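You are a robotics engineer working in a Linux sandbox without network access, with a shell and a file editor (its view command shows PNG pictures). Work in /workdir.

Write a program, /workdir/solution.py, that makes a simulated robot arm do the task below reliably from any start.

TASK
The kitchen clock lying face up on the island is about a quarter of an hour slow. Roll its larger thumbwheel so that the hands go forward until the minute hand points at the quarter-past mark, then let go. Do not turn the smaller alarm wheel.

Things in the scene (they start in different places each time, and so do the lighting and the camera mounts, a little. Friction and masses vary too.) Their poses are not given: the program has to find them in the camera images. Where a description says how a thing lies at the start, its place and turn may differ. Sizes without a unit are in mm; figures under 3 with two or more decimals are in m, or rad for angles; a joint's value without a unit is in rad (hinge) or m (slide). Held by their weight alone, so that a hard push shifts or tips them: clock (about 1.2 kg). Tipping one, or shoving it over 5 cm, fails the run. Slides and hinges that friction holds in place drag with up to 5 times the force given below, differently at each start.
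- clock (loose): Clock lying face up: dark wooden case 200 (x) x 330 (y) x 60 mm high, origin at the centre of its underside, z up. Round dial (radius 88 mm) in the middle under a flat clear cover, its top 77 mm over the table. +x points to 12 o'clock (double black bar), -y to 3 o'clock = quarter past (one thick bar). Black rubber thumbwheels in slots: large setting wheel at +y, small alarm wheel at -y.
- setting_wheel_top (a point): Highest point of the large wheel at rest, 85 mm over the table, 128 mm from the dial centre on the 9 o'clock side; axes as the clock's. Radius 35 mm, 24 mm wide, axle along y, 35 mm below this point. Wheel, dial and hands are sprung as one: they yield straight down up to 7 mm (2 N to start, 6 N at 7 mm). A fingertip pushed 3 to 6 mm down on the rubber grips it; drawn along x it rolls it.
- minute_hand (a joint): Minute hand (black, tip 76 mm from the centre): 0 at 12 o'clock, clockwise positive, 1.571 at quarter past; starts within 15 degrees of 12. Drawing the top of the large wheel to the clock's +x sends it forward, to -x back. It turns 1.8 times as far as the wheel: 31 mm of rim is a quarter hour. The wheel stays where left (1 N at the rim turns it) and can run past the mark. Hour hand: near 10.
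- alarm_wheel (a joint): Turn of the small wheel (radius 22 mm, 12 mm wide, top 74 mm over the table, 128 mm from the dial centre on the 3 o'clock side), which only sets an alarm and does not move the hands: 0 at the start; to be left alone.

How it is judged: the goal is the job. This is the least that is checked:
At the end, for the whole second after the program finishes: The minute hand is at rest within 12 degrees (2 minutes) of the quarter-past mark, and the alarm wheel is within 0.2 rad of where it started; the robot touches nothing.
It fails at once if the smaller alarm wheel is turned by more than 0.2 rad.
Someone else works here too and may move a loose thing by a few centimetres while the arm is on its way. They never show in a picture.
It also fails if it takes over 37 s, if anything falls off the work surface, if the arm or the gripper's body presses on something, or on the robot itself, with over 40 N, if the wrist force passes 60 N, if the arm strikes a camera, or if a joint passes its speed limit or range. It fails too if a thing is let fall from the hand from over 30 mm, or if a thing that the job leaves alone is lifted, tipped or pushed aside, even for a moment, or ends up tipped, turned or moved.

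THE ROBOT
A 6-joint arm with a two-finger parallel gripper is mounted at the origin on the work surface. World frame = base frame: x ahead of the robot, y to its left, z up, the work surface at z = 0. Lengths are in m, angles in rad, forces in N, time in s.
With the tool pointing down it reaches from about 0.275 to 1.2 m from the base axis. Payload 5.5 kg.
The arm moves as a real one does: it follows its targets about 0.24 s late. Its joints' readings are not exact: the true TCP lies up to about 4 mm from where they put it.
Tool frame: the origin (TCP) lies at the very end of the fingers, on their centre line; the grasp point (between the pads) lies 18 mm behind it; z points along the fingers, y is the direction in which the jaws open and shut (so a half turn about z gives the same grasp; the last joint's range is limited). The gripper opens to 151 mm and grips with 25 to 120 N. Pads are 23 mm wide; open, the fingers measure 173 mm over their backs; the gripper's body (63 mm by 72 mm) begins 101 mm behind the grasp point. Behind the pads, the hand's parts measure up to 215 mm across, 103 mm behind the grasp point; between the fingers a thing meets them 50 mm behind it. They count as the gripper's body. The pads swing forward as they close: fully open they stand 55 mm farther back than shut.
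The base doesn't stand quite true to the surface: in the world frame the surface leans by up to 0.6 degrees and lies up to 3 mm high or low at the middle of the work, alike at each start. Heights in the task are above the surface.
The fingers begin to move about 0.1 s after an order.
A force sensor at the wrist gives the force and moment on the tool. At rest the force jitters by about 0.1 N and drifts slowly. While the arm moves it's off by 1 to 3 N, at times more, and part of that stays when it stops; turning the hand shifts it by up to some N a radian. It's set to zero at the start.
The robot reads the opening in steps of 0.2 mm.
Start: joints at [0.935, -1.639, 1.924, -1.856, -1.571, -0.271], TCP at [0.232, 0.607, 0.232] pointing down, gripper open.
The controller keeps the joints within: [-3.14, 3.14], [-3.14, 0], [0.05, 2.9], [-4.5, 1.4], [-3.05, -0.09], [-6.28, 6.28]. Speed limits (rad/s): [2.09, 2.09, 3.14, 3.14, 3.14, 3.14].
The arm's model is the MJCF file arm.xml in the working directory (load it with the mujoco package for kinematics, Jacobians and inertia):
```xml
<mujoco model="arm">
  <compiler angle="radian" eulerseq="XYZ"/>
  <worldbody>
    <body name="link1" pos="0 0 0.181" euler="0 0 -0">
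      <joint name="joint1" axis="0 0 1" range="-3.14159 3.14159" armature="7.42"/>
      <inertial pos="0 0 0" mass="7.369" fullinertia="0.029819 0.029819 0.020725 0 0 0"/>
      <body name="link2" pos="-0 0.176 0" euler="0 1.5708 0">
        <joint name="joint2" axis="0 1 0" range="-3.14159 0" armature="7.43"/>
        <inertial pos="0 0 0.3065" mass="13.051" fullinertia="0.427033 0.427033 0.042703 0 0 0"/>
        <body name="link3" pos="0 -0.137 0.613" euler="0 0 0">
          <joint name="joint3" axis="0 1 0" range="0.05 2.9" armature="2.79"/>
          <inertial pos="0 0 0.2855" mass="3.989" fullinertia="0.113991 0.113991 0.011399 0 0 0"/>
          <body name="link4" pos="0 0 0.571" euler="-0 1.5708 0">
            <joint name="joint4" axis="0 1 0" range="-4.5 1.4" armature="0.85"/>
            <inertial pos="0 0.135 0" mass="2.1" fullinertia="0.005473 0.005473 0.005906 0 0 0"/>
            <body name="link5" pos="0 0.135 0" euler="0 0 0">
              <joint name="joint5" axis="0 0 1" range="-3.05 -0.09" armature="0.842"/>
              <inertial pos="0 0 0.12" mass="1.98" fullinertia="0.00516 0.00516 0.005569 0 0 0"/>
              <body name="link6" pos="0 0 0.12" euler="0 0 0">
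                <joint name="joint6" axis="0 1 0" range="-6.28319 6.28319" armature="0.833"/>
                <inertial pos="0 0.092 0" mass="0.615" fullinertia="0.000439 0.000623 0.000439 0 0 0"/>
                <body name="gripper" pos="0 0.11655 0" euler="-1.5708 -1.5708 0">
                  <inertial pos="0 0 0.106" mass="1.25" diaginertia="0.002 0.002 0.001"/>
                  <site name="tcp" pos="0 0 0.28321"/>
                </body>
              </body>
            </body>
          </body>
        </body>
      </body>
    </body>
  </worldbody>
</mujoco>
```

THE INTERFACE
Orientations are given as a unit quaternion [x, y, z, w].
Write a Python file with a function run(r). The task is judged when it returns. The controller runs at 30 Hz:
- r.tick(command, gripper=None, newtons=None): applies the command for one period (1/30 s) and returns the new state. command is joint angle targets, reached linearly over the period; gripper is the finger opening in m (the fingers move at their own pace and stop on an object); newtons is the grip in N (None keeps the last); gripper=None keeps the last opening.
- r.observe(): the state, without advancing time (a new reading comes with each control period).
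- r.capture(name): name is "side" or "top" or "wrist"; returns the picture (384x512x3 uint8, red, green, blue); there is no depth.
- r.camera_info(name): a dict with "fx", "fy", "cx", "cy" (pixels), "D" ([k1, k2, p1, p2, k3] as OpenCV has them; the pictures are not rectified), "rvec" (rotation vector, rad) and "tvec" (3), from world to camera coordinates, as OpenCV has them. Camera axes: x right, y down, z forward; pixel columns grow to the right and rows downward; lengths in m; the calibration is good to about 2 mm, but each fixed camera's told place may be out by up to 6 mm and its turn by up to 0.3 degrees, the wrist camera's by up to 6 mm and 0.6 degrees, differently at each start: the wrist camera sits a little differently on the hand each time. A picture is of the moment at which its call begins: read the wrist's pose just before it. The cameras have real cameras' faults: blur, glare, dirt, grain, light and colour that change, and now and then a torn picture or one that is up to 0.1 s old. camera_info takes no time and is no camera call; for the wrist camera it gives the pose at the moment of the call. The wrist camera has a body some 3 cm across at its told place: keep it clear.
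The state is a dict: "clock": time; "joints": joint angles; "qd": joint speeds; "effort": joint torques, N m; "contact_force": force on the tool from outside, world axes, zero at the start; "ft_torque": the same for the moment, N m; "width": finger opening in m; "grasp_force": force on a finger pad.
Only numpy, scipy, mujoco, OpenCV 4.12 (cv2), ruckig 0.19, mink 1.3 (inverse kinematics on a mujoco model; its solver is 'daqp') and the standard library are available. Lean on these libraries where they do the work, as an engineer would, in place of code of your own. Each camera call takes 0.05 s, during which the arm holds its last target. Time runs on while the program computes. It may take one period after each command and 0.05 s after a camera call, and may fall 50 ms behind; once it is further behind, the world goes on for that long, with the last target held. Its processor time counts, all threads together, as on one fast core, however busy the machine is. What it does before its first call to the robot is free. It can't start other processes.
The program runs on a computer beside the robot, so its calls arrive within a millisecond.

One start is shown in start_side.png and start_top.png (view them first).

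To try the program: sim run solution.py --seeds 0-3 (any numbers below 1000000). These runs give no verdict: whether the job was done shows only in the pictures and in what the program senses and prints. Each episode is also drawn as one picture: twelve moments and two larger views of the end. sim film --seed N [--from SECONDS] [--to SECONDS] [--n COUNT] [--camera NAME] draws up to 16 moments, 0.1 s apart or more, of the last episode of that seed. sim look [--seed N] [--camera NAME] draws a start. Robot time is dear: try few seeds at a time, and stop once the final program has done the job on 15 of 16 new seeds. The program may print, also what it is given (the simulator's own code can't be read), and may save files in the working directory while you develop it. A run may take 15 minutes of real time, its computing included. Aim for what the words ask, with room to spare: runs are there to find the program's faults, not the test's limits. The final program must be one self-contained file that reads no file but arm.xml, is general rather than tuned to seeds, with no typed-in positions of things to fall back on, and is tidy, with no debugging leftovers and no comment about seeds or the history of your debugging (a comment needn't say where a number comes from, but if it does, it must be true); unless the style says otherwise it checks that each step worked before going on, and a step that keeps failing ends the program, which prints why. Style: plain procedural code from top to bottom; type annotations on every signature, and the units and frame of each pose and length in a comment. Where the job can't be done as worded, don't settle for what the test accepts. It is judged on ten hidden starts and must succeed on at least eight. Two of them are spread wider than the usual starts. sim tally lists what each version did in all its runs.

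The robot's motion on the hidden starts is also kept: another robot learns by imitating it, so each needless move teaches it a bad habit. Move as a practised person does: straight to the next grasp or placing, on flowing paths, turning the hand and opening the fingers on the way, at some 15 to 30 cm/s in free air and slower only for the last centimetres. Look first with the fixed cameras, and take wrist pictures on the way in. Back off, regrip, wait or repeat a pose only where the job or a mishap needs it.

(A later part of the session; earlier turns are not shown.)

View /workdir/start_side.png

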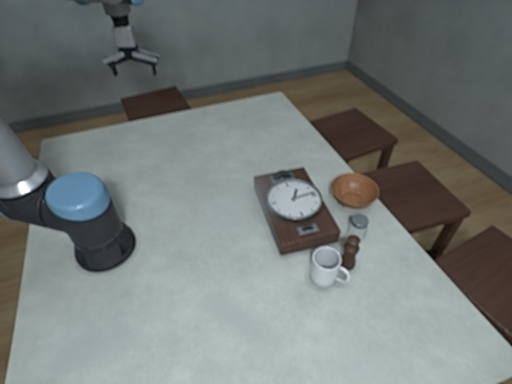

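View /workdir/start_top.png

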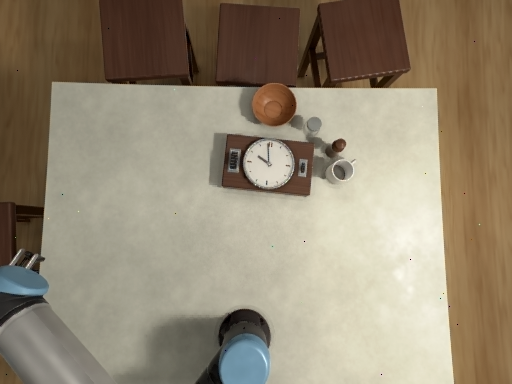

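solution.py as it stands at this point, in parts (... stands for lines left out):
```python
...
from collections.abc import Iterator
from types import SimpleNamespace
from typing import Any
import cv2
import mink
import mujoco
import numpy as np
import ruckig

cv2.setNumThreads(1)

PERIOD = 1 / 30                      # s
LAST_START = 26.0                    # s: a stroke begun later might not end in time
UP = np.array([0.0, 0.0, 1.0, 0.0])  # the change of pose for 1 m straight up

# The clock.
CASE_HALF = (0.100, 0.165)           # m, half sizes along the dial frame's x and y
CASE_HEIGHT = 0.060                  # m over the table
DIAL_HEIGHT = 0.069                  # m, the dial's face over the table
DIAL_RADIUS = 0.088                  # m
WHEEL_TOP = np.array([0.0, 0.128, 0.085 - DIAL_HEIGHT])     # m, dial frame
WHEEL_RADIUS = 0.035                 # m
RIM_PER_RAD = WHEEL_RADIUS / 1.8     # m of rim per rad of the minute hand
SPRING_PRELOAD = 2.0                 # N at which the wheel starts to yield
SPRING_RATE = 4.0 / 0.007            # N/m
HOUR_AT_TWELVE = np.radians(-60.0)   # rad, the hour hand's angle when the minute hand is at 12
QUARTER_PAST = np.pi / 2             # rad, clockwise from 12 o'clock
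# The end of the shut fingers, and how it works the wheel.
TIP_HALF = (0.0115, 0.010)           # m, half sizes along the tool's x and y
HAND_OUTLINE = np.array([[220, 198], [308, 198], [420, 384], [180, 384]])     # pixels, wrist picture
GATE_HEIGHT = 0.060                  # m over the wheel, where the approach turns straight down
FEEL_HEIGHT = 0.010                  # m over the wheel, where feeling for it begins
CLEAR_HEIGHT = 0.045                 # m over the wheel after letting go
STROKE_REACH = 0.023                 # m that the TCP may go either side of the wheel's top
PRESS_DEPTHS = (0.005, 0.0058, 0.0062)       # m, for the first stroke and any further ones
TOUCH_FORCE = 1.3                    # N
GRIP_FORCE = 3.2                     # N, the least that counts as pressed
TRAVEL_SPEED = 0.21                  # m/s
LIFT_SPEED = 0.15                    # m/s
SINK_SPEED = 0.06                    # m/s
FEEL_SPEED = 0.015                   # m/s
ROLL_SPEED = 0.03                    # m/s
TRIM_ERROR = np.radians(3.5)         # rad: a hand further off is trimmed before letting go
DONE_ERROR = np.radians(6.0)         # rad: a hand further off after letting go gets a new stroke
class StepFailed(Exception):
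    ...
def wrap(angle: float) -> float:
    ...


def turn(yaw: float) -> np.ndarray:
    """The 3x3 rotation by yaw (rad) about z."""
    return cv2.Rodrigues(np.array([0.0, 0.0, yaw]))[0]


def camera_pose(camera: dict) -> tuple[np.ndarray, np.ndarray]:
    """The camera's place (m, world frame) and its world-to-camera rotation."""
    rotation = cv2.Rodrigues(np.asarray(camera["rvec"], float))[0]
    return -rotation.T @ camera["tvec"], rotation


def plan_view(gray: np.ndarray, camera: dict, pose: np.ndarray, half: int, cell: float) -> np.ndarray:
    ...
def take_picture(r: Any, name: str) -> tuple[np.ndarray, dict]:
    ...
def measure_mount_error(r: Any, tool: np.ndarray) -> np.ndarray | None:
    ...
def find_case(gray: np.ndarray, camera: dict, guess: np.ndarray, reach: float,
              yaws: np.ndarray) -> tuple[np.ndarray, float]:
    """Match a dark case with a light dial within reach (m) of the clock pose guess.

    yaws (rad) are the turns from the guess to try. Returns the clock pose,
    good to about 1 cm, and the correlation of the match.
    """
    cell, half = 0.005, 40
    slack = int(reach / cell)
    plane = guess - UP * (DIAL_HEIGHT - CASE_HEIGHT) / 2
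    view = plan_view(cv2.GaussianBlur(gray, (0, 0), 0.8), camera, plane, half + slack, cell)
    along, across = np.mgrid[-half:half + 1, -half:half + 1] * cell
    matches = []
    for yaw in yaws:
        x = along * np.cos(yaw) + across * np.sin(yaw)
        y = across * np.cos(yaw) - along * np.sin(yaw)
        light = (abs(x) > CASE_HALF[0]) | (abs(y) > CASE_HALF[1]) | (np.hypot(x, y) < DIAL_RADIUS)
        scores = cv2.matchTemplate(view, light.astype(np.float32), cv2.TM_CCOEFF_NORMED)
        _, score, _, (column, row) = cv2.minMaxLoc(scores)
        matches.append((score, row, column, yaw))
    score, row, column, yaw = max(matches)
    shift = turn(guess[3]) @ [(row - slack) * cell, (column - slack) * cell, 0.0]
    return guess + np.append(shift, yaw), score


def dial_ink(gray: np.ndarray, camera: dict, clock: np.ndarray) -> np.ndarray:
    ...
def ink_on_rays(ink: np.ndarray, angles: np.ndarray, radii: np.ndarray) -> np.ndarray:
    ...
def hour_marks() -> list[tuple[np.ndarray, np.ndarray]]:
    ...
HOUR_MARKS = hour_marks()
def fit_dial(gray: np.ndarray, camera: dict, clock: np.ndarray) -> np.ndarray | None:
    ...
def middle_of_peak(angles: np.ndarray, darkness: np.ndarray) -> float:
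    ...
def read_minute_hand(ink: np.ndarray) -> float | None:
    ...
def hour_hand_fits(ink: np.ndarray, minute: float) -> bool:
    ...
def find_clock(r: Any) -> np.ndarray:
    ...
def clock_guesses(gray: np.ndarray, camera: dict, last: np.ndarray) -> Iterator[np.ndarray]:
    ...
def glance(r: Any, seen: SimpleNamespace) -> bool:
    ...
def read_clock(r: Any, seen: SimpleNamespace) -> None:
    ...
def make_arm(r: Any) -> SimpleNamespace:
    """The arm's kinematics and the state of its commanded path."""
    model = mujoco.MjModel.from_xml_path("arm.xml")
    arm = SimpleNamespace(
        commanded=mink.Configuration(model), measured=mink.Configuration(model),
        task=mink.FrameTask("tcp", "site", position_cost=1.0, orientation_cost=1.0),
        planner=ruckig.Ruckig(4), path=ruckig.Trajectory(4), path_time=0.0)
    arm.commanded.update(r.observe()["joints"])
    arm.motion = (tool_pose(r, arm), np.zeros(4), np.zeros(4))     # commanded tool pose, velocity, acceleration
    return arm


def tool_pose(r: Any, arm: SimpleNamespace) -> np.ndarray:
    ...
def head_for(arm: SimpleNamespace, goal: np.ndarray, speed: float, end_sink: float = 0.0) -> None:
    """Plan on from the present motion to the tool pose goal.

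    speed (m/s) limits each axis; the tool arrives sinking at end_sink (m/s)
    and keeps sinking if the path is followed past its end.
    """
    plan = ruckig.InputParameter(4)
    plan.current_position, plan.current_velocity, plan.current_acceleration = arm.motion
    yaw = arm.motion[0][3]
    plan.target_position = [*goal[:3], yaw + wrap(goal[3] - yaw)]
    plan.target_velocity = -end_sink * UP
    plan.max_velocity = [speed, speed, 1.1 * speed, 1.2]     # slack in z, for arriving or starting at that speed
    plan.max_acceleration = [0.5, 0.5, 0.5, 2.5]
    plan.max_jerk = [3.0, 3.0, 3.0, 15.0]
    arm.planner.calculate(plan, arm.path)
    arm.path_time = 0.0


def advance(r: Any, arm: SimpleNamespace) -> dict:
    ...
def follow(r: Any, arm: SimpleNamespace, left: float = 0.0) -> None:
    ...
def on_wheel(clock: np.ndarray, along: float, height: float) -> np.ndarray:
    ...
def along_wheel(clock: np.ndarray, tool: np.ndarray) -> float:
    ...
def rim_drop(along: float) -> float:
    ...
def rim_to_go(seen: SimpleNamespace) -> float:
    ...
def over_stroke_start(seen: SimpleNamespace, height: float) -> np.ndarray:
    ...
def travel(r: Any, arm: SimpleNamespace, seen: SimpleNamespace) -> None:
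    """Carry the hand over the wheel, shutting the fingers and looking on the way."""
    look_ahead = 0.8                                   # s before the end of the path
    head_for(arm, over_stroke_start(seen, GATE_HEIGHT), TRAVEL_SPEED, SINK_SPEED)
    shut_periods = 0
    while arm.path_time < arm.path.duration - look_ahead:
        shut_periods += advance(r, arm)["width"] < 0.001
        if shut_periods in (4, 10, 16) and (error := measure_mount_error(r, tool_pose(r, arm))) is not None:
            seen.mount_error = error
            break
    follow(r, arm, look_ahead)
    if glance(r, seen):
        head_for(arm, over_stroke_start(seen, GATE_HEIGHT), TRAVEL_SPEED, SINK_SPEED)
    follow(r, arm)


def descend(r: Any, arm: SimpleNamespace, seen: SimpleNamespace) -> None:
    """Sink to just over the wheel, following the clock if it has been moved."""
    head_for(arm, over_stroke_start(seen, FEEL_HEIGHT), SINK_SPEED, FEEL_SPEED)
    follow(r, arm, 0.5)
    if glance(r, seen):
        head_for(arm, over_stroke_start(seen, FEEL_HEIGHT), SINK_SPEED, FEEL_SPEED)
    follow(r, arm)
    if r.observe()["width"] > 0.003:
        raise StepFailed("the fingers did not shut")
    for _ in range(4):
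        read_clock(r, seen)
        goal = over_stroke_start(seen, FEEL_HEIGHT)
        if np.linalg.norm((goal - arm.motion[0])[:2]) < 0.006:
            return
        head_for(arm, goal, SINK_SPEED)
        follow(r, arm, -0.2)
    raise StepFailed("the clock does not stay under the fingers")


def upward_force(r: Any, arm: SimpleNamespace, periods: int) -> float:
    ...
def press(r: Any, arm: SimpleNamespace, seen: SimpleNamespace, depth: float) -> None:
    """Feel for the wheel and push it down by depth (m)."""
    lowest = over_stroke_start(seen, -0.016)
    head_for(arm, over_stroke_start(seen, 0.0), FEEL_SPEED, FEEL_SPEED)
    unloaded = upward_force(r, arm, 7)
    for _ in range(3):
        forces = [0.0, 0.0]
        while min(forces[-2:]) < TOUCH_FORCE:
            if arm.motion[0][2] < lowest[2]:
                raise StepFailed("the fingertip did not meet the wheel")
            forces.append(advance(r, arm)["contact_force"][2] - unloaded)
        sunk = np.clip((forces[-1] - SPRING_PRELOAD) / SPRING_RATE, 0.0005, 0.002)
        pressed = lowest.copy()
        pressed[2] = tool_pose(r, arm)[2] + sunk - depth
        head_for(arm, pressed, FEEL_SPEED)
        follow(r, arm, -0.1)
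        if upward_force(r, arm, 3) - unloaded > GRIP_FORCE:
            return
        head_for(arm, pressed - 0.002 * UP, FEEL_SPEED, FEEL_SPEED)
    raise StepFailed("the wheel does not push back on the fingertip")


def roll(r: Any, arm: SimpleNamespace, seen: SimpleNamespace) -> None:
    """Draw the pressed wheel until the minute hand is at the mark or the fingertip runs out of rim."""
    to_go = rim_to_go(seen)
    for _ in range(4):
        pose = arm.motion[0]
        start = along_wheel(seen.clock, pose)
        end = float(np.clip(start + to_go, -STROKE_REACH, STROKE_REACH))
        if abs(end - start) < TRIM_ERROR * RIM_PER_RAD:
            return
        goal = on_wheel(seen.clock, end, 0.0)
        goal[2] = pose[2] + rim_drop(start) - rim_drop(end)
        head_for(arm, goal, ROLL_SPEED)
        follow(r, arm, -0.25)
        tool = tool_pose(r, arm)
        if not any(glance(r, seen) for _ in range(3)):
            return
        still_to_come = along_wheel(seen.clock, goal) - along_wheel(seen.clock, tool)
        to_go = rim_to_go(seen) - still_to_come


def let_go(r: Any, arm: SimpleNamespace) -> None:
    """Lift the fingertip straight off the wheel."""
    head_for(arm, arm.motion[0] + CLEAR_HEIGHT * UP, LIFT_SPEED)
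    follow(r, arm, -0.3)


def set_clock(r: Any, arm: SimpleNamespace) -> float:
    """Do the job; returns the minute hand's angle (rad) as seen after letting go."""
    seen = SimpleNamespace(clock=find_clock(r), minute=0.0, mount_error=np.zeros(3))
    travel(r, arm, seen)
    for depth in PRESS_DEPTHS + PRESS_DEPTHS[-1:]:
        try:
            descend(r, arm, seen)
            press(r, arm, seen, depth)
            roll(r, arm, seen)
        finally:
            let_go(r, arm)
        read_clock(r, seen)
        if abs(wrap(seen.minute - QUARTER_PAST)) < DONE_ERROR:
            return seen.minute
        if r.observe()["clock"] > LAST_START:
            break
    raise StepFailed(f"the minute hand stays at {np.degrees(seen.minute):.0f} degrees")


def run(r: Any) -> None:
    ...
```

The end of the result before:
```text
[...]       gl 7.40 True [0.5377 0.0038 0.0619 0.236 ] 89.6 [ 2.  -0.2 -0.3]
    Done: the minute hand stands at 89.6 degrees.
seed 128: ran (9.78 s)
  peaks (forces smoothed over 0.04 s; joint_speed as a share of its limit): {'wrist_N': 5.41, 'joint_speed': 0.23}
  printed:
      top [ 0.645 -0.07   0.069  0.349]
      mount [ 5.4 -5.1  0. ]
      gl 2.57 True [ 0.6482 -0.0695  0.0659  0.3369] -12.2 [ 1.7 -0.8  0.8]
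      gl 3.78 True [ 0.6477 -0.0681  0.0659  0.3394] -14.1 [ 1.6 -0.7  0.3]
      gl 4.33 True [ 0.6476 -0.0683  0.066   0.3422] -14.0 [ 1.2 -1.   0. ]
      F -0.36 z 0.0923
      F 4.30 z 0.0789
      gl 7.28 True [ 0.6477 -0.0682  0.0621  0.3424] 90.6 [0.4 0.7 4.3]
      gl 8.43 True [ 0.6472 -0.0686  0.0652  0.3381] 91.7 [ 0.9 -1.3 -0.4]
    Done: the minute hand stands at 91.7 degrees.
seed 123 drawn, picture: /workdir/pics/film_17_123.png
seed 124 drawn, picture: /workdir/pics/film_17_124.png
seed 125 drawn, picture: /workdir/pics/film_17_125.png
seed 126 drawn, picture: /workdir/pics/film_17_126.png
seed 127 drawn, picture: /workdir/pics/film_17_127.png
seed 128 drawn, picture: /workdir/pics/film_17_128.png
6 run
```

```bash
cd /workdir; python - <<'E'
s=open('solution.py').read()
def rep(a,b):
    global s
    assert a in s,a
    s=s.replace(a,b)
rep("LAST_START = 26.0","LAST_START = 24.0")
rep("GRIP_FORCE = 3.2                     # N, the least that counts as pressed","GRIP_FORCE = 3.0                     # N, the least that counts as pressed\nHARD_FORCE = 15.0                    # N, far more than the wheel's spring gives")
rep("PRESS_DEPTHS = (0.005, 0.0058, 0.0062)       # m, for the first stroke and any further ones","PRESS_DEPTHS = (0.005, 0.0056, 0.006, 0.006)      # m, one for each try")
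rep('''    if glance(r, seen):
        head_for(arm, over_stroke_start(seen, FEEL_HEIGHT), SINK_SPEED, FEEL_SPEED)''','''    located = glance(r, seen)
    if located:
        head_for(arm, over_stroke_start(seen, FEEL_HEIGHT), SINK_SPEED, FEEL_SPEED)''')
rep('''        read_clock(r, seen)
        goal = over''','''        if not glance(r, seen) and not located:
            read_clock(r, seen)
        goal = over''')
rep('''        follow(r, arm, -0.1)
        if upward''','''        while arm.path_time < arm.path.duration + 0.05:
            if advance(r, arm)["contact_force"][2] - unloaded > HARD_FORCE:
                raise StepFailed("the fingertip met something hard")
        if glance(r, seen) and np.linalg.norm((over_stroke_start(seen, 0.0) - pressed)[:2]) > 0.012:
            raise StepFailed("the fingertip came down off its place on the wheel")
        if upward''')
rep('''        goal = on_wheel(seen.clock, end, 0.0)
        goal[2] = pose[2] + rim_drop(start) - rim_drop(end)
''','''        goal = pose + np.append(turn(pose[3]) @ [end - start, 0.0, rim_drop(start) - rim_drop(end)], 0.0)
''')
a=s.index("    for depth in PRESS_DEPTHS"); b=s.index("def run(")
s=s[:a]+'''    for depth in PRESS_DEPTHS:
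        trouble = "the wheel does not follow the fingertip"
        try:
            descend(r, arm, seen)
            press(r, arm, seen, depth)
            roll(r, arm, seen)
        except StepFailed as failure:
            trouble = str(failure)
        let_go(r, arm)
        read_clock(r, seen)
        if abs(wrap(seen.minute - QUARTER_PAST)) < DONE_ERROR:
            return seen.minute
        if r.observe()["clock"] > LAST_START:
            break
    raise StepFailed(f"{trouble}; the minute hand stands at {np.degrees(seen.minute):.0f} degrees")


'''+s[b:]
rep('''    """Lift the fingertip straight off the wheel."""
    head_for(arm, arm.motion[0] + CLEAR_HEIGHT * UP, LIFT_SPEED)''','''    """Lift the fingertip straight off the wheel."""
    clear = arm.motion[0].copy()
    clear[2] = on_wheel(seen.clock, 0.0, CLEAR_HEIGHT)[2]
    head_for(arm, clear, LIFT_SPEED)''')
rep("def let_go(r: Any, arm: SimpleNamespace)","def let_go(r: Any, arm: SimpleNamespace, seen: SimpleNamespace)")
rep("let_go(r, arm)\n","let_go(r, arm, seen)\n")
open('solution.py','w').write(s)
E
cat > inj_move.py <<'E'
_tp=take_picture; _n=[0]
def take_picture(r,name):
    g,c=_tp(r,name); _n[0]+=1
    if _n[0]<=NPIC and _n[0]!=2: c['tvec']=c['tvec']-camera_pose(c)[1]@np.array([.03,.028,0])
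    return g,c
E
(cat solution.py logwrap.py inj_move.py; echo NPIC=4) > devA.py
(cat solution.py logwrap.py inj_move.py; echo NPIC=3; echo 'RIM_PER_RAD*=0.8') > devB.py
(cat solution.py logwrap.py; echo 'STROKE_REACH=0.010') > devC.py
sim run devA.py --seeds 8-8; sim run devB.py --seeds 9-9; sim run devC.py --seeds 10-10
```

```text
seed 8: ran (10.08 s)
  peaks (forces smoothed over 0.04 s; joint_speed as a share of its limit): {'wrist_N': 4.79, 'joint_speed': 0.23}
  printed:
      top [0.49  0.085 0.069 0.   ]
      mount [0. 2. 0.]
      gl 1.77 True [0.4942 0.0835 0.0708 0.0337] 5.1 [-1.1  3.1 -0.9]
      gl 2.98 True [0.4932 0.0842 0.0706 0.0365] 3.7 [-1.7  4.8  0.2]
      gl 3.53 True [0.4632 0.0566 0.0708 0.0353] 3.3 [-1.9  5.5 -0.7]
      gl 4.58 True [0.4626 0.0556 0.0689 0.0346] 3.3 [-1.9  4.9  0.4]
      F 0.12 z 0.0964
      gl 6.00 True [0.463  0.0556 0.0654 0.0344] 3.6 [-3.1  5.   4.2]
      F 4.33 z 0.0801
      gl 7.58 True [0.463  0.0569 0.0659 0.0371] 90.6 [-2.2  5.8  4.9]
      gl 8.73 True [0.4626 0.0559 0.0694 0.0351] 92.4 [-1.8  5.4  0.1]
    Done: the minute hand stands at 92.4 degrees.
seed 8 drawn, picture: /workdir/pics/film_18_8.png
1 run
seed 9: ran (9.68 s)
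  peaks (forces smoothed over 0.04 s; joint_speed as a share of its limit): {'wrist_N': 4.18, 'joint_speed': 0.24}
  printed:
      top [0.64  0.08  0.069 0.105]
      mount [ 5.4 -1.   0. ]
      gl 1.80 True [0.6358 0.0783 0.0683 0.0736] 8.2 [-0.8 -2.6  0.1]
      gl 3.02 True [0.6031 0.0511 0.0676 0.0779] 6.6 [-2.  -2.  -0.2]
      gl 3.90 True [0.6026 0.0507 0.067  0.0783] 6.6 [-2.3 -2.4 -0.4]
      F -0.58 z 0.0937
      gl 5.18 True [0.603  0.0516 0.0642 0.0804] 7.1 [-3.3 -1.4  3.8]
      F 3.81 z 0.0803
      gl 6.53 True [0.6029 0.0526 0.0656 0.0799] 70.9 [-2.6 -0.8  3.4]
      gl 7.18 True [0.6031 0.0533 0.0668 0.0776] 85.3 [-2.5 -1.5  3.5]
      gl 8.33 True [0.6031 0.0524 0.0693 0.0766] 87.5 [-2.4 -2.  -0.4]
    Done: the minute hand stands at 87.5 degrees.
seed 9 drawn, picture: /workdir/pics/film_19_9.png
1 run
seed 10: ran (12.68 s)
  peaks (forces smoothed over 0.04 s; joint_speed as a share of its limit): {'wrist_N': 5.38, 'joint_speed': 0.23}
  printed:
      top [ 0.6   -0.1    0.069 -0.524]
      mount [-2.2  2.   0. ]
      gl 2.70 True [ 0.6065 -0.1068  0.06   -0.5424] 12.6 [ 1.6  1.3 -0.3]
      gl 3.95 True [ 0.6044 -0.1035  0.0619 -0.5379] 11.6 [3.  1.4 0.5]
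      gl 4.47 True [ 0.6049 -0.1031  0.0631 -0.536 ] 12.0 [1.9 0.4 0. ]
      F -0.39 z 0.0886
      gl 5.45 True [ 0.6044 -0.1035  0.0585 -0.5373] 12.0 [0.3 0.  3.9]
      F 4.11 z 0.0791
      gl 6.63 True [ 0.6052 -0.1028  0.0595 -0.5391] 69.0 [ 0.3 -0.6  4.3]
      gl 7.75 True [ 0.6042 -0.1034  0.0618 -0.5364] 71.1 [2.5 0.8 0. ]
      gl 8.03 True [ 0.6042 -0.1032  0.0619 -0.5368] 71.0 [2.2 0.8 0.1]
      gl 8.58 True [ 0.6046 -0.1033  0.0624 -0.5384] 71.0 [1.9 1.  0.2]
      F -0.24 z 0.0886
      gl 9.43 True [ 0.6046 -0.1033  0.0588 -0.5382] 72.4 [1.  0.6 3.5]
      F 3.77 z 0.0787
      gl 10.22 True [ 0.6048 -0.1036  0.0579 -0.537 ] 88.6 [0.3 0.1 4.4]
      gl 11.33 True [ 0.6046 -0.1035  0.0621 -0.5373] 89.6 [ 2.2  1.  -0. ]
    Done: the minute hand stands at 89.6 degrees.
seed 10 drawn, picture: /workdir/pics/film_20_10.png
1 run
```

```bash
cd /workdir; sed -i 's/PRESS_DEPTHS = (0.005, 0.0056, 0.006, 0.006)      # m/PRESS_DEPTHS = (0.0054, 0.0059, 0.0062, 0.0062)   # m/' solution.py
python - <<'E'
s=open('/workdir/solution.py').read()
s=s.replace("def camera_pose","def camera_pose").replace('''    """The arm's kinematics and the state of its commanded path."""''','''    """The arm's kinematics and the state of its commanded path (tool poses, world frame)."""''')
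s=s.replace("    cell, half = 0.005, 40\n","    cell, half = 0.005, 40                            # m, cells\n")
s=s.replace("    lowest = over_stroke_start(seen, -0.016)\n","    lowest = over_stroke_start(seen, -0.016)          # tool pose at which feeling is given up\n")
s=s.replace("0.0005, 0.002)\n","0.0005, 0.002)     # m, already pushed in\n")
s=s.replace("- arm.motion[0])[:2]) < 0.006:\n","- arm.motion[0])[:2]) < 0.006:       # m, level distance\n")
s=s.replace("- pressed)[:2]) > 0.012:\n","- pressed)[:2]) > 0.012:    # m\n")
s=s.replace('''    plan.max_velocity = [speed, speed, 1.1 * speed, 1.2]     # slack in z, for arriving or starting at that speed''','''    # Limits in m and rad per s, s^2 and s^3; z has slack so as to start or arrive at full speed.
    plan.max_velocity = [speed, speed, 1.1 * speed, 1.2]''')
s=s.replace("    seen = SimpleNamespace(clock=find_clock(r)","    # The clock pose, the minute hand's angle (rad) and the wrist camera's error (m, camera frame).\n    seen = SimpleNamespace(clock=find_clock(r)")
open('/workdir/solution.py','w').write(s)
E
cat solution.py; sim run solution.py --seeds 2000-2007
```

```text
"""Set a face-up kitchen clock to quarter past by rolling its large thumbwheel.

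The shut fingers point down, press on the wheel and draw it towards 12 o'clock,
with the hand turned so that the wrist camera sees the dial beside the fingers.

Lengths are in m, angles in rad, forces in N and times in s.
A "pose" is [x, y, z, yaw] in the world frame:
  tool pose:  the TCP, tool pointing down, yaw = heading of the tool's x axis;
  clock pose: the centre of the dial's face, yaw = heading of 12 o'clock.
The "dial frame" has its origin there, x to 12 o'clock, y to 9 o'clock, z up.
"""
from collections.abc import Iterator
from types import SimpleNamespace
from typing import Any

import cv2
import mink
import mujoco
import numpy as np
import ruckig

cv2.setNumThreads(1)

PERIOD = 1 / 30                      # s
LAST_START = 24.0                    # s: a stroke begun later might not end in time
UP = np.array([0.0, 0.0, 1.0, 0.0])  # the change of pose for 1 m straight up

# The clock.
CASE_HALF = (0.100, 0.165)           # m, half sizes along the dial frame's x and y
CASE_HEIGHT = 0.060                  # m over the table
DIAL_HEIGHT = 0.069                  # m, the dial's face over the table
DIAL_RADIUS = 0.088                  # m
WHEEL_TOP = np.array([0.0, 0.128, 0.085 - DIAL_HEIGHT])     # m, dial frame
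WHEEL_RADIUS = 0.035                 # m
RIM_PER_RAD = WHEEL_RADIUS / 1.8     # m of rim per rad of the minute hand
SPRING_PRELOAD = 2.0                 # N at which the wheel starts to yield
SPRING_RATE = 4.0 / 0.007            # N/m
HOUR_AT_TWELVE = np.radians(-60.0)   # rad, the hour hand's angle when the minute hand is at 12
QUARTER_PAST = np.pi / 2             # rad, clockwise from 12 o'clock

# The end of the shut fingers, and how it works the wheel.
TIP_HALF = (0.0115, 0.010)           # m, half sizes along the tool's x and y
HAND_OUTLINE = np.array([[220, 198], [308, 198], [420, 384], [180, 384]])     # pixels, wrist picture
GATE_HEIGHT = 0.060                  # m over the wheel, where the approach turns straight down
FEEL_HEIGHT = 0.010                  # m over the wheel, where feeling for it begins
CLEAR_HEIGHT = 0.045                 # m over the wheel after letting go
STROKE_REACH = 0.023                 # m that the TCP may go either side of the wheel's top
PRESS_DEPTHS = (0.0054, 0.0059, 0.0062, 0.0062)   # m, one for each try
TOUCH_FORCE = 1.3                    # N
GRIP_FORCE = 3.0                     # N, the least that counts as pressed
HARD_FORCE = 15.0                    # N, far more than the wheel's spring gives
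TRAVEL_SPEED = 0.21                  # m/s
LIFT_SPEED = 0.15                    # m/s
SINK_SPEED = 0.06                    # m/s
FEEL_SPEED = 0.015                   # m/s
ROLL_SPEED = 0.03                    # m/s
TRIM_ERROR = np.radians(3.5)         # rad: a hand further off is trimmed before letting go
DONE_ERROR = np.radians(6.0)         # rad: a hand further off after letting go gets a new stroke


class StepFailed(Exception):
    """A step of the job did not work; the message says why."""


# ---------------------------------------------------------------- geometry

def wrap(angle: float) -> float:
    """The angle (rad) brought into [-pi, pi)."""
    return (angle + np.pi) % (2 * np.pi) - np.pi


def turn(yaw: float) -> np.ndarray:
    """The 3x3 rotation by yaw (rad) about z."""
    return cv2.Rodrigues(np.array([0.0, 0.0, yaw]))[0]


def camera_pose(camera: dict) -> tuple[np.ndarray, np.ndarray]:
    """The camera's place (m, world frame) and its world-to-camera rotation."""
    rotation = cv2.Rodrigues(np.asarray(camera["rvec"], float))[0]
    return -rotation.T @ camera["tvec"], rotation


def plan_view(gray: np.ndarray, camera: dict, pose: np.ndarray, half: int, cell: float) -> np.ndarray:
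    """The picture resampled on the level plane through pose (world frame).

    Rows run along the pose's x axis and columns along its y axis, cell (m)
    apart; the pose's origin is at row and column half.
    """
    place, rotation = camera_pose(camera)
    axes = turn(pose[3])[:, :2] * cell
    corner = pose[:3] - half * axes.sum(axis=1)
    cell_to_ray = rotation @ np.column_stack([axes[:, 1], axes[:, 0], corner - place])
    lens = np.array([[camera["fx"], 0, camera["cx"]], [0, camera["fy"], camera["cy"]], [0, 0, 1]])
    maps = cv2.initUndistortRectifyMap(lens, np.asarray(camera["D"], float), np.linalg.inv(cell_to_ray),
                                       np.eye(3), (2 * half + 1, 2 * half + 1), cv2.CV_32FC1)
    return cv2.remap(gray, *maps, cv2.INTER_LINEAR, borderMode=cv2.BORDER_REPLICATE)


# ---------------------------------------------------------------- vision

def take_picture(r: Any, name: str) -> tuple[np.ndarray, dict]:
    """A grey picture and the camera's calibration at that moment."""
    camera = dict(r.camera_info(name))
    return cv2.cvtColor(r.capture(name), cv2.COLOR_RGB2GRAY).astype(np.float32), camera


def measure_mount_error(r: Any, tool: np.ndarray) -> np.ndarray | None:
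    """What to add to the wrist camera's tvec (m, camera frame); None if the fingertip isn't seen.

    The shut fingertip at the tool pose shows as a dark block against the table,
    and belongs where the calibration projects it.
    """
    gray, camera = take_picture(r, "wrist")
    edge = tool[:3] + turn(tool[3]) @ [TIP_HALF[0], 0.0, 0.0]     # the tip's edge on the camera's side
    x, y, depth = camera_pose(camera)[1] @ edge + camera["tvec"]
    focal = np.array([camera["fx"], camera["fy"]])
    pixel = focal * [x, y] / depth + [camera["cx"], camera["cy"]]
    rows, columns = np.mgrid[-8:9, -16:17]
    half_width = TIP_HALF[1] * camera["fx"] / depth               # pixels
    block = np.clip(rows + 0.5, 0, 1) * np.clip(half_width + 0.5 - abs(columns), 0, 1)
    slack = 11                                                    # pixels
    window = cv2.getRectSubPix(gray, (block.shape[1] + 2 * slack, block.shape[0] + 2 * slack), tuple(pixel))
    scores = cv2.matchTemplate(window, 1 - block.astype(np.float32), cv2.TM_CCOEFF_NORMED)
    _, score, _, best = cv2.minMaxLoc(scores)
    return np.append((np.array(best) - slack) / focal * depth, 0.0) if score > 0.8 else None


def find_case(gray: np.ndarray, camera: dict, guess: np.ndarray, reach: float,
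              yaws: np.ndarray) -> tuple[np.ndarray, float]:
    """Match a dark case with a light dial within reach (m) of the clock pose guess.

    yaws (rad) are the turns from the guess to try. Returns the clock pose,
    good to about 1 cm, and the correlation of the match.
    """
    cell, half = 0.005, 40                            # m, cells
    slack = int(reach / cell)
    plane = guess - UP * (DIAL_HEIGHT - CASE_HEIGHT) / 2
    view = plan_view(cv2.GaussianBlur(gray, (0, 0), 0.8), camera, plane, half + slack, cell)
    along, across = np.mgrid[-half:half + 1, -half:half + 1] * cell
    matches = []
    for yaw in yaws:
        x = along * np.cos(yaw) + across * np.sin(yaw)
        y = across * np.cos(yaw) - along * np.sin(yaw)
        light = (abs(x) > CASE_HALF[0]) | (abs(y) > CASE_HALF[1]) | (np.hypot(x, y) < DIAL_RADIUS)
        scores = cv2.matchTemplate(view, light.astype(np.float32), cv2.TM_CCOEFF_NORMED)
        _, score, _, (column, row) = cv2.minMaxLoc(scores)
        matches.append((score, row, column, yaw))
    score, row, column, yaw = max(matches)
    shift = turn(guess[3]) @ [(row - slack) * cell, (column - slack) * cell, 0.0]
    return guess + np.append(shift, yaw), score


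def dial_ink(gray: np.ndarray, camera: dict, clock: np.ndarray) -> np.ndarray:
    """How much darker (0 to 1) than its surroundings each spot of the dial is.

    A plan view in the frame of the clock pose, 1 mm to the cell, centre at 110.
    """
    view = cv2.GaussianBlur(plan_view(gray, camera, clock, 110, 0.001), (0, 0), 0.8)
    paper = cv2.morphologyEx(view, cv2.MORPH_CLOSE, np.ones((17, 17), np.uint8))
    return (paper - view) / (paper + 5.0)


def ink_on_rays(ink: np.ndarray, angles: np.ndarray, radii: np.ndarray) -> np.ndarray:
    """The ink at radii (mm) on rays at angles (rad, clockwise from 12), a row per ray."""
    centre = ink.shape[0] // 2
    rows = centre + np.outer(np.cos(angles), radii)
    columns = centre - np.outer(np.sin(angles), radii)
    return cv2.remap(ink, columns.astype(np.float32), rows.astype(np.float32), cv2.INTER_LINEAR)


def hour_marks() -> list[tuple[np.ndarray, np.ndarray]]:
    """Each hour mark's middle (x, y in mm, dial frame) and a 1 mm plan view of its ink."""
    rows, columns = np.mgrid[-11:12, -11:12]
    marks = []
    for hour in range(12):
        outward = np.array([np.cos(hour * np.pi / 6), -np.sin(hour * np.pi / 6)])
        radius, length, width = (72.0, 17.0, 5.0) if hour % 3 == 0 else (75.5, 10.0, 3.5)   # mm
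        middle = np.round(radius * outward)
        along = (rows + middle[0]) * outward[0] + (columns + middle[1]) * outward[1] - radius
        across = (rows + middle[0]) * outward[1] - (columns + middle[1]) * outward[0]
        if hour == 0:
            across = abs(across) - 4.5
        bar = np.clip(length / 2 + 0.5 - abs(along), 0, 1) * np.clip(width / 2 + 0.5 - abs(across), 0, 1)
        marks.append((middle, cv2.GaussianBlur(bar.astype(np.float32), (0, 0), 1.0)))
    return marks


HOUR_MARKS = hour_marks()


def fit_dial(gray: np.ndarray, camera: dict, clock: np.ndarray) -> np.ndarray | None:
    """Refine a rough clock pose on the dial's hour marks; None if too few are seen."""
    place, _ = camera_pose(camera)
    needed = 5                                        # marks that must agree
    for slack in (12, 4):                             # mm searched round each mark
        ink = dial_ink(gray, camera, clock)
        drawn, seen = [], []
        for middle, bar in HOUR_MARKS:
            size = len(bar) + 2 * slack
            row, column = middle.astype(int) + len(ink) // 2 - size // 2
            scores = cv2.matchTemplate(ink[row:row + size, column:column + size], bar, cv2.TM_CCOEFF_NORMED)
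            _, score, _, (column, row) = cv2.minMaxLoc(scores)
            if score > 0.45:
                drawn.append(middle)
                seen.append(middle + [row - slack, column - slack])
        if len(seen) < needed:
            return None
        fit, agree = cv2.estimateAffinePartial2D(np.array(drawn), np.array(seen), ransacReprojThreshold=2.5)
        if fit is None or agree.sum() < needed:
            return None
        centre = clock[:3] + turn(clock[3]) @ [*fit[:, 2] / 1000, 0.0]
        scale = np.hypot(fit[0, 0], fit[1, 0])        # over 1 if the dial is nearer than supposed
        clock = np.append(place + (centre - place) / scale, clock[3] + np.arctan2(fit[1, 0], fit[0, 0]))
    return clock if abs(clock[2] - DIAL_HEIGHT) < 0.03 else None


def middle_of_peak(angles: np.ndarray, darkness: np.ndarray) -> float:
    """The angle (rad) at the middle of the darkest bunch of rays."""
    peak = angles[np.argmax(darkness)]
    offsets = wrap(angles - peak)
    dark = (darkness >= darkness.max() / 2) & (abs(offsets) < 0.25)
    return float(peak + np.average(offsets[dark], weights=darkness[dark] + 1e-9))


def read_minute_hand(ink: np.ndarray) -> float | None:
    """The minute hand's angle (rad, clockwise from 12); None if it doesn't stand out.

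    It is the only ray that is dark from the hub out to the hour marks.
    """
    angles = np.radians(np.arange(-90.0, 270.0))
    darkness = np.percentile(ink_on_rays(ink, angles, np.arange(16, 72)), 25, axis=1)
    darkness -= np.median(darkness)
    minute = middle_of_peak(angles, darkness)
    elsewhere = darkness[abs(wrap(angles - minute)) > 0.17].max()
    return minute if darkness.max() > max(0.04, 2 * elsewhere) else None


def hour_hand_fits(ink: np.ndarray, minute: float) -> bool:
    """Whether the hour hand is near 10, as it is not if the fit is whole hour marks out.

    minute is the minute hand's angle (rad, clockwise from 12).
    """
    angles = minute + np.radians(np.arange(20.0, 340.0))
    darkness = np.percentile(ink_on_rays(ink, angles, np.arange(16, 44)), 25, axis=1)
    hour = middle_of_peak(angles, darkness)
    return abs(wrap(hour - HOUR_AT_TWELVE - minute / 12)) < np.radians(14)


def find_clock(r: Any) -> np.ndarray:
    """The clock's rough pose, from the top camera."""
    workspace = np.array([0.6, 0.0, DIAL_HEIGHT, 0.0])     # middle of the area searched, world frame
    for _ in range(4):
        gray, camera = take_picture(r, "top")
        clock, score = find_case(gray, camera, workspace, 0.45, np.radians(np.arange(-90, 90, 10)))
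        clock, score = find_case(gray, camera, clock, 0.02, np.radians(np.arange(-8, 9, 2)))
        if score < 0.45:
            continue
        # The case looks the same after half a turn; the hands, near 10 and 12, do not.
        ink = dial_ink(gray, camera, clock)
        hands, radii = np.radians(np.arange(-75, 20, 2)), np.arange(18, 50)
        if ink_on_rays(ink, hands + np.pi, radii).mean() > ink_on_rays(ink, hands, radii).mean():
            clock[3] = wrap(clock[3] + np.pi)
        return clock
    raise StepFailed("the top camera does not show the clock")


def clock_guesses(gray: np.ndarray, camera: dict, last: np.ndarray) -> Iterator[np.ndarray]:
    """Rough clock poses to try on a wrist picture: the last one, then where it may have been moved."""
    yield last
    without_hand = cv2.fillConvexPoly(gray.copy(), HAND_OUTLINE, 0.7 * float(gray[:HAND_OUTLINE[0, 1]].mean()))
    found, _ = find_case(without_hand, camera, last, 0.09, np.radians(np.arange(-28, 29, 7)))
    yield found
    for turned in (0.0, 0.15, -0.15, 0.3, -0.3, 0.45, -0.45):      # rad
        yield np.append(found[:3], last[3] + turned)


def glance(r: Any, seen: SimpleNamespace) -> bool:
    """Update seen.clock (pose) and seen.minute (rad) from one wrist picture, if it shows them."""
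    gray, camera = take_picture(r, "wrist")
    camera["tvec"] = camera["tvec"] + seen.mount_error
    for guess in clock_guesses(gray, camera, seen.clock):
        clock = fit_dial(gray, camera, guess)
        if clock is None:
            continue
        ink = dial_ink(gray, camera, clock)
        minute = read_minute_hand(ink)
        if minute is not None and hour_hand_fits(ink, minute):
            seen.clock, seen.minute = clock, minute
            return True
    return False


def read_clock(r: Any, seen: SimpleNamespace) -> None:
    """Update what is seen of the clock, taking further pictures if one is spoiled."""
    if not any(glance(r, seen) for _ in range(8)):
        raise StepFailed("the wrist camera cannot read the dial")


# ---------------------------------------------------------------- motion

def make_arm(r: Any) -> SimpleNamespace:
    """The arm's kinematics and the state of its commanded path (tool poses, world frame)."""
    model = mujoco.MjModel.from_xml_path("arm.xml")
    arm = SimpleNamespace(
        commanded=mink.Configuration(model), measured=mink.Configuration(model),
        task=mink.FrameTask("tcp", "site", position_cost=1.0, orientation_cost=1.0),
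        planner=ruckig.Ruckig(4), path=ruckig.Trajectory(4), path_time=0.0)
    arm.commanded.update(r.observe()["joints"])
    arm.motion = (tool_pose(r, arm), np.zeros(4), np.zeros(4))     # commanded tool pose, velocity, acceleration
    return arm


def tool_pose(r: Any, arm: SimpleNamespace) -> np.ndarray:
    """The tool pose that the joints' readings give."""
    arm.measured.update(r.observe()["joints"])
    frame = arm.measured.get_transform_frame_to_world("tcp", "site").as_matrix()
    return np.append(frame[:3, 3], np.arctan2(frame[1, 0], frame[0, 0]))


def head_for(arm: SimpleNamespace, goal: np.ndarray, speed: float, end_sink: float = 0.0) -> None:
    """Plan on from the present motion to the tool pose goal.

    speed (m/s) limits each axis; the tool arrives sinking at end_sink (m/s)
    and keeps sinking if the path is followed past its end.
    """
    plan = ruckig.InputParameter(4)
    plan.current_position, plan.current_velocity, plan.current_acceleration = arm.motion
    yaw = arm.motion[0][3]
    plan.target_position = [*goal[:3], yaw + wrap(goal[3] - yaw)]
    plan.target_velocity = -end_sink * UP
    # Limits in m and rad per s, s^2 and s^3; z has slack so as to start or arrive at full speed.
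    plan.max_velocity = [speed, speed, 1.1 * speed, 1.2]
    plan.max_acceleration = [0.5, 0.5, 0.5, 2.5]
    plan.max_jerk = [3.0, 3.0, 3.0, 15.0]
    arm.planner.calculate(plan, arm.path)
    arm.path_time = 0.0


def advance(r: Any, arm: SimpleNamespace) -> dict:
    """Follow the planned path for one period, fingers shut; returns the robot's state."""
    arm.path_time += PERIOD
    arm.motion = tuple(np.array(part) for part in arm.path.at_time(arm.path_time))
    pose = arm.motion[0]
    rotation = mink.SO3.from_z_radians(pose[3]) @ mink.SO3.from_x_radians(np.pi)
    arm.task.set_target(mink.SE3.from_rotation_and_translation(rotation, pose[:3]))
    for _ in range(2):
        velocity = mink.solve_ik(arm.commanded, [arm.task], PERIOD, "daqp", damping=1e-8)
        arm.commanded.integrate_inplace(velocity, PERIOD)
    return r.tick(arm.commanded.q, gripper=0.0)


def follow(r: Any, arm: SimpleNamespace, left: float = 0.0) -> None:
    """Follow the path until left (s) of it remain; if negative, until that long past its end."""
    while arm.path_time + PERIOD / 2 < arm.path.duration - left:
        advance(r, arm)


# ---------------------------------------------------------------- the job

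def on_wheel(clock: np.ndarray, along: float, height: float) -> np.ndarray:
    """The tool pose along (m, dial frame x) and height (m, up) from the wheel's top."""
    return np.append(clock[:3] + turn(clock[3]) @ (WHEEL_TOP + [along, 0.0, height]), clock[3])


def along_wheel(clock: np.ndarray, tool: np.ndarray) -> float:
    """How far (m, dial frame x) the tool pose is past the wheel's top."""
    return float((tool - clock)[:3] @ turn(clock[3])[:, 0])


def rim_drop(along: float) -> float:
    """How much lower (m) than on the wheel's top the flat tip meets the rim, along (m) from it."""
    return max(abs(along) - TIP_HALF[0], 0.0) ** 2 / (2 * WHEEL_RADIUS)


def rim_to_go(seen: SimpleNamespace) -> float:
    """The travel of the rim (m, dial frame x) that brings the minute hand to the mark."""
    return wrap(QUARTER_PAST - seen.minute) * RIM_PER_RAD


def over_stroke_start(seen: SimpleNamespace, height: float) -> np.ndarray:
    """The tool pose, height (m) over the wheel, from which the stroke is centred on its top."""
    return on_wheel(seen.clock, float(np.clip(-rim_to_go(seen) / 2, -STROKE_REACH, STROKE_REACH)), height)


def travel(r: Any, arm: SimpleNamespace, seen: SimpleNamespace) -> None:
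    """Carry the hand over the wheel, shutting the fingers and looking on the way."""
    look_ahead = 0.8                                   # s before the end of the path
    head_for(arm, over_stroke_start(seen, GATE_HEIGHT), TRAVEL_SPEED, SINK_SPEED)
    shut_periods = 0
    while arm.path_time < arm.path.duration - look_ahead:
        shut_periods += advance(r, arm)["width"] < 0.001
        if shut_periods in (4, 10, 16) and (error := measure_mount_error(r, tool_pose(r, arm))) is not None:
            seen.mount_error = error
            break
    follow(r, arm, look_ahead)
    if glance(r, seen):
        head_for(arm, over_stroke_start(seen, GATE_HEIGHT), TRAVEL_SPEED, SINK_SPEED)
    follow(r, arm)


def descend(r: Any, arm: SimpleNamespace, seen: SimpleNamespace) -> None:
    """Sink to just over the wheel, following the clock if it has been moved."""
    head_for(arm, over_stroke_start(seen, FEEL_HEIGHT), SINK_SPEED, FEEL_SPEED)
    follow(r, arm, 0.5)
    located = glance(r, seen)
    if located:
        head_for(arm, over_stroke_start(seen, FEEL_HEIGHT), SINK_SPEED, FEEL_SPEED)
    follow(r, arm)
    if r.observe()["width"] > 0.003:
        raise StepFailed("the fingers did not shut")
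    for _ in range(4):
        if not glance(r, seen) and not located:
            read_clock(r, seen)
        goal = over_stroke_start(seen, FEEL_HEIGHT)
        if np.linalg.norm((goal - arm.motion[0])[:2]) < 0.006:       # m, level distance
            return
        head_for(arm, goal, SINK_SPEED)
        follow(r, arm, -0.2)
    raise StepFailed("the clock does not stay under the fingers")


def upward_force(r: Any, arm: SimpleNamespace, periods: int) -> float:
    """Follow the path for some periods; returns the median upward force (N) on the tool."""
    return float(np.median([advance(r, arm)["contact_force"][2] for _ in range(periods)]))


def press(r: Any, arm: SimpleNamespace, seen: SimpleNamespace, depth: float) -> None:
    """Feel for the wheel and push it down by depth (m)."""
    lowest = over_stroke_start(seen, -0.016)          # tool pose at which feeling is given up
    head_for(arm, over_stroke_start(seen, 0.0), FEEL_SPEED, FEEL_SPEED)
    unloaded = upward_force(r, arm, 7)
    for _ in range(3):
        forces = [0.0, 0.0]
        while min(forces[-2:]) < TOUCH_FORCE:
            if arm.motion[0][2] < lowest[2]:
                raise StepFailed("the fingertip did not meet the wheel")
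            forces.append(advance(r, arm)["contact_force"][2] - unloaded)
        sunk = np.clip((forces[-1] - SPRING_PRELOAD) / SPRING_RATE, 0.0005, 0.002)     # m, already pushed in
        pressed = lowest.copy()
        pressed[2] = tool_pose(r, arm)[2] + sunk - depth
        head_for(arm, pressed, FEEL_SPEED)
        while arm.path_time < arm.path.duration + 0.05:
            if advance(r, arm)["contact_force"][2] - unloaded > HARD_FORCE:
                raise StepFailed("the fingertip met something hard")
        if glance(r, seen) and np.linalg.norm((over_stroke_start(seen, 0.0) - pressed)[:2]) > 0.012:    # m
            raise StepFailed("the fingertip came down off its place on the wheel")
        if upward_force(r, arm, 3) - unloaded > GRIP_FORCE:
            return
        head_for(arm, pressed - 0.002 * UP, FEEL_SPEED, FEEL_SPEED)
    raise StepFailed("the wheel does not push back on the fingertip")


def roll(r: Any, arm: SimpleNamespace, seen: SimpleNamespace) -> None:
    """Draw the pressed wheel until the minute hand is at the mark or the fingertip runs out of rim."""
    to_go = rim_to_go(seen)
    for _ in range(4):
        pose = arm.motion[0]
        start = along_wheel(seen.clock, pose)
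        end = float(np.clip(start + to_go, -STROKE_REACH, STROKE_REACH))
        if abs(end - start) < TRIM_ERROR * RIM_PER_RAD:
            return
        goal = pose + np.append(turn(pose[3]) @ [end - start, 0.0, rim_drop(start) - rim_drop(end)], 0.0)
        head_for(arm, goal, ROLL_SPEED)
        follow(r, arm, -0.25)
        tool = tool_pose(r, arm)
        if not any(glance(r, seen) for _ in range(3)):
            return
        still_to_come = along_wheel(seen.clock, goal) - along_wheel(seen.clock, tool)
        to_go = rim_to_go(seen) - still_to_come


def let_go(r: Any, arm: SimpleNamespace, seen: SimpleNamespace) -> None:
    """Lift the fingertip straight off the wheel."""
    clear = arm.motion[0].copy()
    clear[2] = on_wheel(seen.clock, 0.0, CLEAR_HEIGHT)[2]
    head_for(arm, clear, LIFT_SPEED)
    follow(r, arm, -0.3)


def set_clock(r: Any, arm: SimpleNamespace) -> float:
    """Do the job; returns the minute hand's angle (rad) as seen after letting go."""
    # The clock pose, the minute hand's angle (rad) and the wrist camera's error (m, camera frame).
    seen = SimpleNamespace(clock=find_clock(r), minute=0.0, mount_error=np.zeros(3))
    travel(r, arm, seen)
    for depth in PRESS_DEPTHS:
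        trouble = "the wheel does not follow the fingertip"
        try:
            descend(r, arm, seen)
            press(r, arm, seen, depth)
            roll(r, arm, seen)
        except StepFailed as failure:
            trouble = str(failure)
        let_go(r, arm, seen)
        read_clock(r, seen)
        if abs(wrap(seen.minute - QUARTER_PAST)) < DONE_ERROR:
            return seen.minute
        if r.observe()["clock"] > LAST_START:
            break
    raise StepFailed(f"{trouble}; the minute hand stands at {np.degrees(seen.minute):.0f} degrees")


def run(r: Any) -> None:
    """Set the clock, or say why that failed."""
    try:
        minute = set_clock(r, make_arm(r))
    except StepFailed as failure:
        print(f"Stopped: {failure}.")
    else:
        print(f"Done: the minute hand stands at {np.degrees(minute):.1f} degrees.")
seed 2000: ran (9.03 s)
  peaks (forces smoothed over 0.04 s; joint_speed as a share of its limit): {'wrist_N': 4.4, 'joint_speed': 0.24}
  printed:
    Done: the minute hand stands at 90.6 degrees.
seed 2001: ran (9.23 s)
  peaks (forces smoothed over 0.04 s; joint_speed as a share of its limit): {'wrist_N': 5.06, 'joint_speed': 0.23}
  printed:
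    Done: the minute hand stands at 92.6 degrees.
seed 2002: ran (9.03 s)
  peaks (forces smoothed over 0.04 s; joint_speed as a share of its limit): {'wrist_N': 4.93, 'joint_speed': 0.24}
  printed:
    Done: the minute hand stands at 91.5 degrees.
seed 2003: ran (8.33 s)
  peaks (forces smoothed over 0.04 s; joint_speed as a share of its limit): {'wrist_N': 5.42, 'joint_speed': 0.24}
  printed:
    Done: the minute hand stands at 88.8 degrees.
seed 2004: ran (9.6 s)
  peaks (forces smoothed over 0.04 s; joint_speed as a share of its limit): {'wrist_N': 5.16, 'joint_speed': 0.26}
  printed:
    Done: the minute hand stands at 92.0 degrees.
seed 2005: ran (9.67 s)
  peaks (forces smoothed over 0.04 s; joint_speed as a share of its limit): {'wrist_N': 5.65, 'joint_speed': 0.24}
  printed:
    Done: the minute hand stands at 90.1 degrees.
seed 2006: ran (8.97 s)
  peaks (forces smoothed over 0.04 s; joint_speed as a share of its limit): {'wrist_N': 5.02, 'joint_speed': 0.23}
  printed:
    Done: the minute hand stands at 91.1 degrees.
seed 2007: ran (9.13 s)
  peaks (forces smoothed over 0.04 s; joint_speed as a share of its limit): {'wrist_N': 4.8, 'joint_speed': 0.22}
  printed:
    Done: the minute hand stands at 91.0 degrees.
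seed 2000 drawn, picture: /workdir/pics/film_28_2000.png
seed 2001 drawn, picture: /workdir/pics/film_28_2001.png
seed 2002 drawn, picture: /workdir/pics/film_28_2002.png
seed 2003 drawn, picture: /workdir/pics/film_28_2003.png
seed 2004 drawn, picture: /workdir/pics/film_28_2004.png
seed 2005 drawn, picture: /workdir/pics/film_28_2005.png
seed 2006 drawn, picture: /workdir/pics/film_28_2006.png
seed 2007 drawn, picture: /workdir/pics/film_28_2007.png
8 run
```

```bash
cd /workdir; sim run solution.py --seeds 2008-2015 | grep -v drawn; python -c "
import cv2,glob,numpy as np
O=[]
for s in range(2000,2016):
    im=cv2.imread(glob.glob(f'pics/film_*_{s}.png')[0]); O.append(im[760:1000,240:600])
cv2.imwrite('m.png',np.vstack([np.hstack(O[i:i+4]) for i in range(0,16,4)]))"; sim tally
```

View /workdir/m.png

```text
seed 2008: ran (9.37 s)
  peaks (forces smoothed over 0.04 s; joint_speed as a share of its limit): {'wrist_N': 5.23, 'joint_speed': 0.24}
  printed:
    Done: the minute hand stands at 91.0 degrees.
seed 2009: ran (9.57 s)
  peaks (forces smoothed over 0.04 s; joint_speed as a share of its limit): {'wrist_N': 4.59, 'joint_speed': 0.24}
  printed:
    Done: the minute hand stands at 91.0 degrees.
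seed 2010: ran (8.97 s)
  peaks (forces smoothed over 0.04 s; joint_speed as a share of its limit): {'wrist_N': 4.95, 'joint_speed': 0.23}
  printed:
    Done: the minute hand stands at 90.1 degrees.
seed 2011: ran (9.5 s)
  peaks (forces smoothed over 0.04 s; joint_speed as a share of its limit): {'wrist_N': 5.46, 'joint_speed': 0.23}
  printed:
    Done: the minute hand stands at 91.0 degrees.
seed 2012: ran (9.93 s)
  peaks (forces smoothed over 0.04 s; joint_speed as a share of its limit): {'wrist_N': 4.97, 'joint_speed': 0.25}
  printed:
    Done: the minute hand stands at 91.6 degrees.
seed 2013: ran (9.43 s)
  peaks (forces smoothed over 0.04 s; joint_speed as a share of its limit): {'wrist_N': 4.78, 'joint_speed': 0.25}
  printed:
    Done: the minute hand stands at 90.5 degrees.
seed 2014: ran (9.03 s)
  peaks (forces smoothed over 0.04 s; joint_speed as a share of its limit): {'wrist_N': 4.84, 'joint_speed': 0.24}
  printed:
    Done: the minute hand stands at 88.7 degrees.
seed 2015: ran (9.4 s)
  peaks (forces smoothed over 0.04 s; joint_speed as a share of its limit): {'wrist_N': 4.53, 'joint_speed': 0.23}
  printed:
    Done: the minute hand stands at 89.7 degrees.
8 run
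version 1, p0.py: 1 runs, on seeds 0; peak wrist force 0 N, highest fall 0 mm, largest shift of a thing to be left alone 0 mm
version 2, p1.py: 1 runs, on seeds 2; peak wrist force 1 N, highest fall 0 mm, largest shift of a thing to be left alone 0 mm
version 3, dev.py: 2 runs, on seeds 0-1; peak wrist force 6 N, highest fall 0 mm, largest shift of a thing to be left alone 0 mm
version 4, dev.py: 6 runs, on seeds 2-7; peak wrist force 6 N, highest fall 0 mm, largest shift of a thing to be left alone 0 mm
version 5, dev.py: 7 runs, on seeds 3,123-128; peak wrist force 5 N, highest fall 0 mm, largest shift of a thing to be left alone 0 mm
version 6, devA.py: 1 runs, on seeds 8; peak wrist force 5 N, highest fall 0 mm, largest shift of a thing to be left alone 0 mm
version 7, devB.py: 1 runs, on seeds 9; peak wrist force 4 N, highest fall 0 mm, largest shift of a thing to be left alone 0 mm
version 8, devC.py: 1 runs, on seeds 10; peak wrist force 5 N, highest fall 0 mm, largest shift of a thing to be left alone 0 mm
version 9, solution.py as it stands: 16 runs, on seeds 2000-2015; peak wrist force 6 N, highest fall 0 mm, largest shift of a thing to be left alone 0 mm
```

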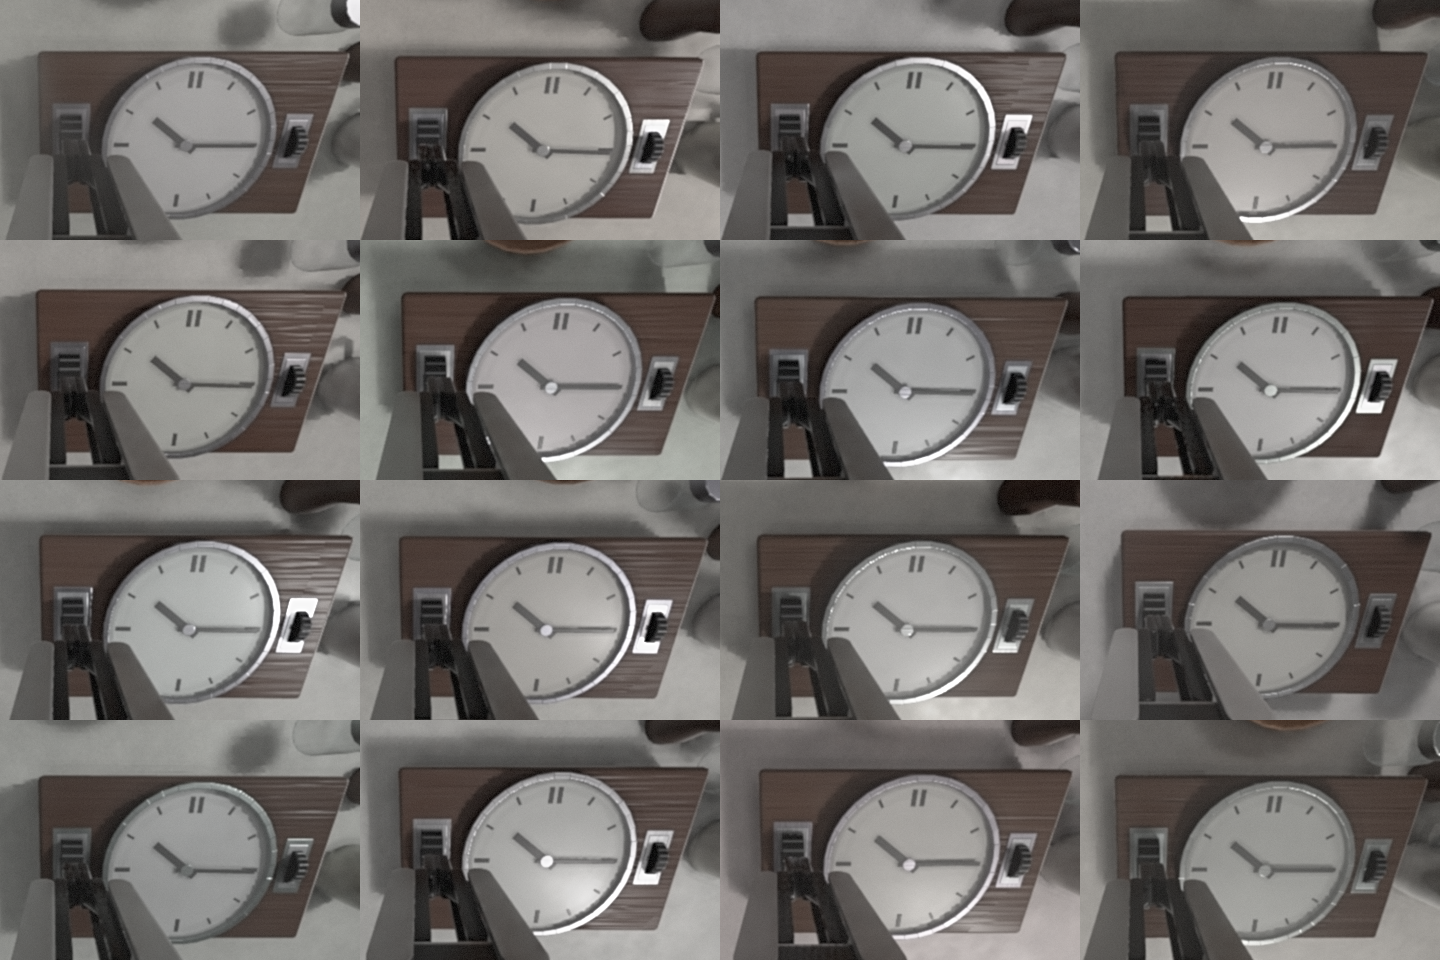

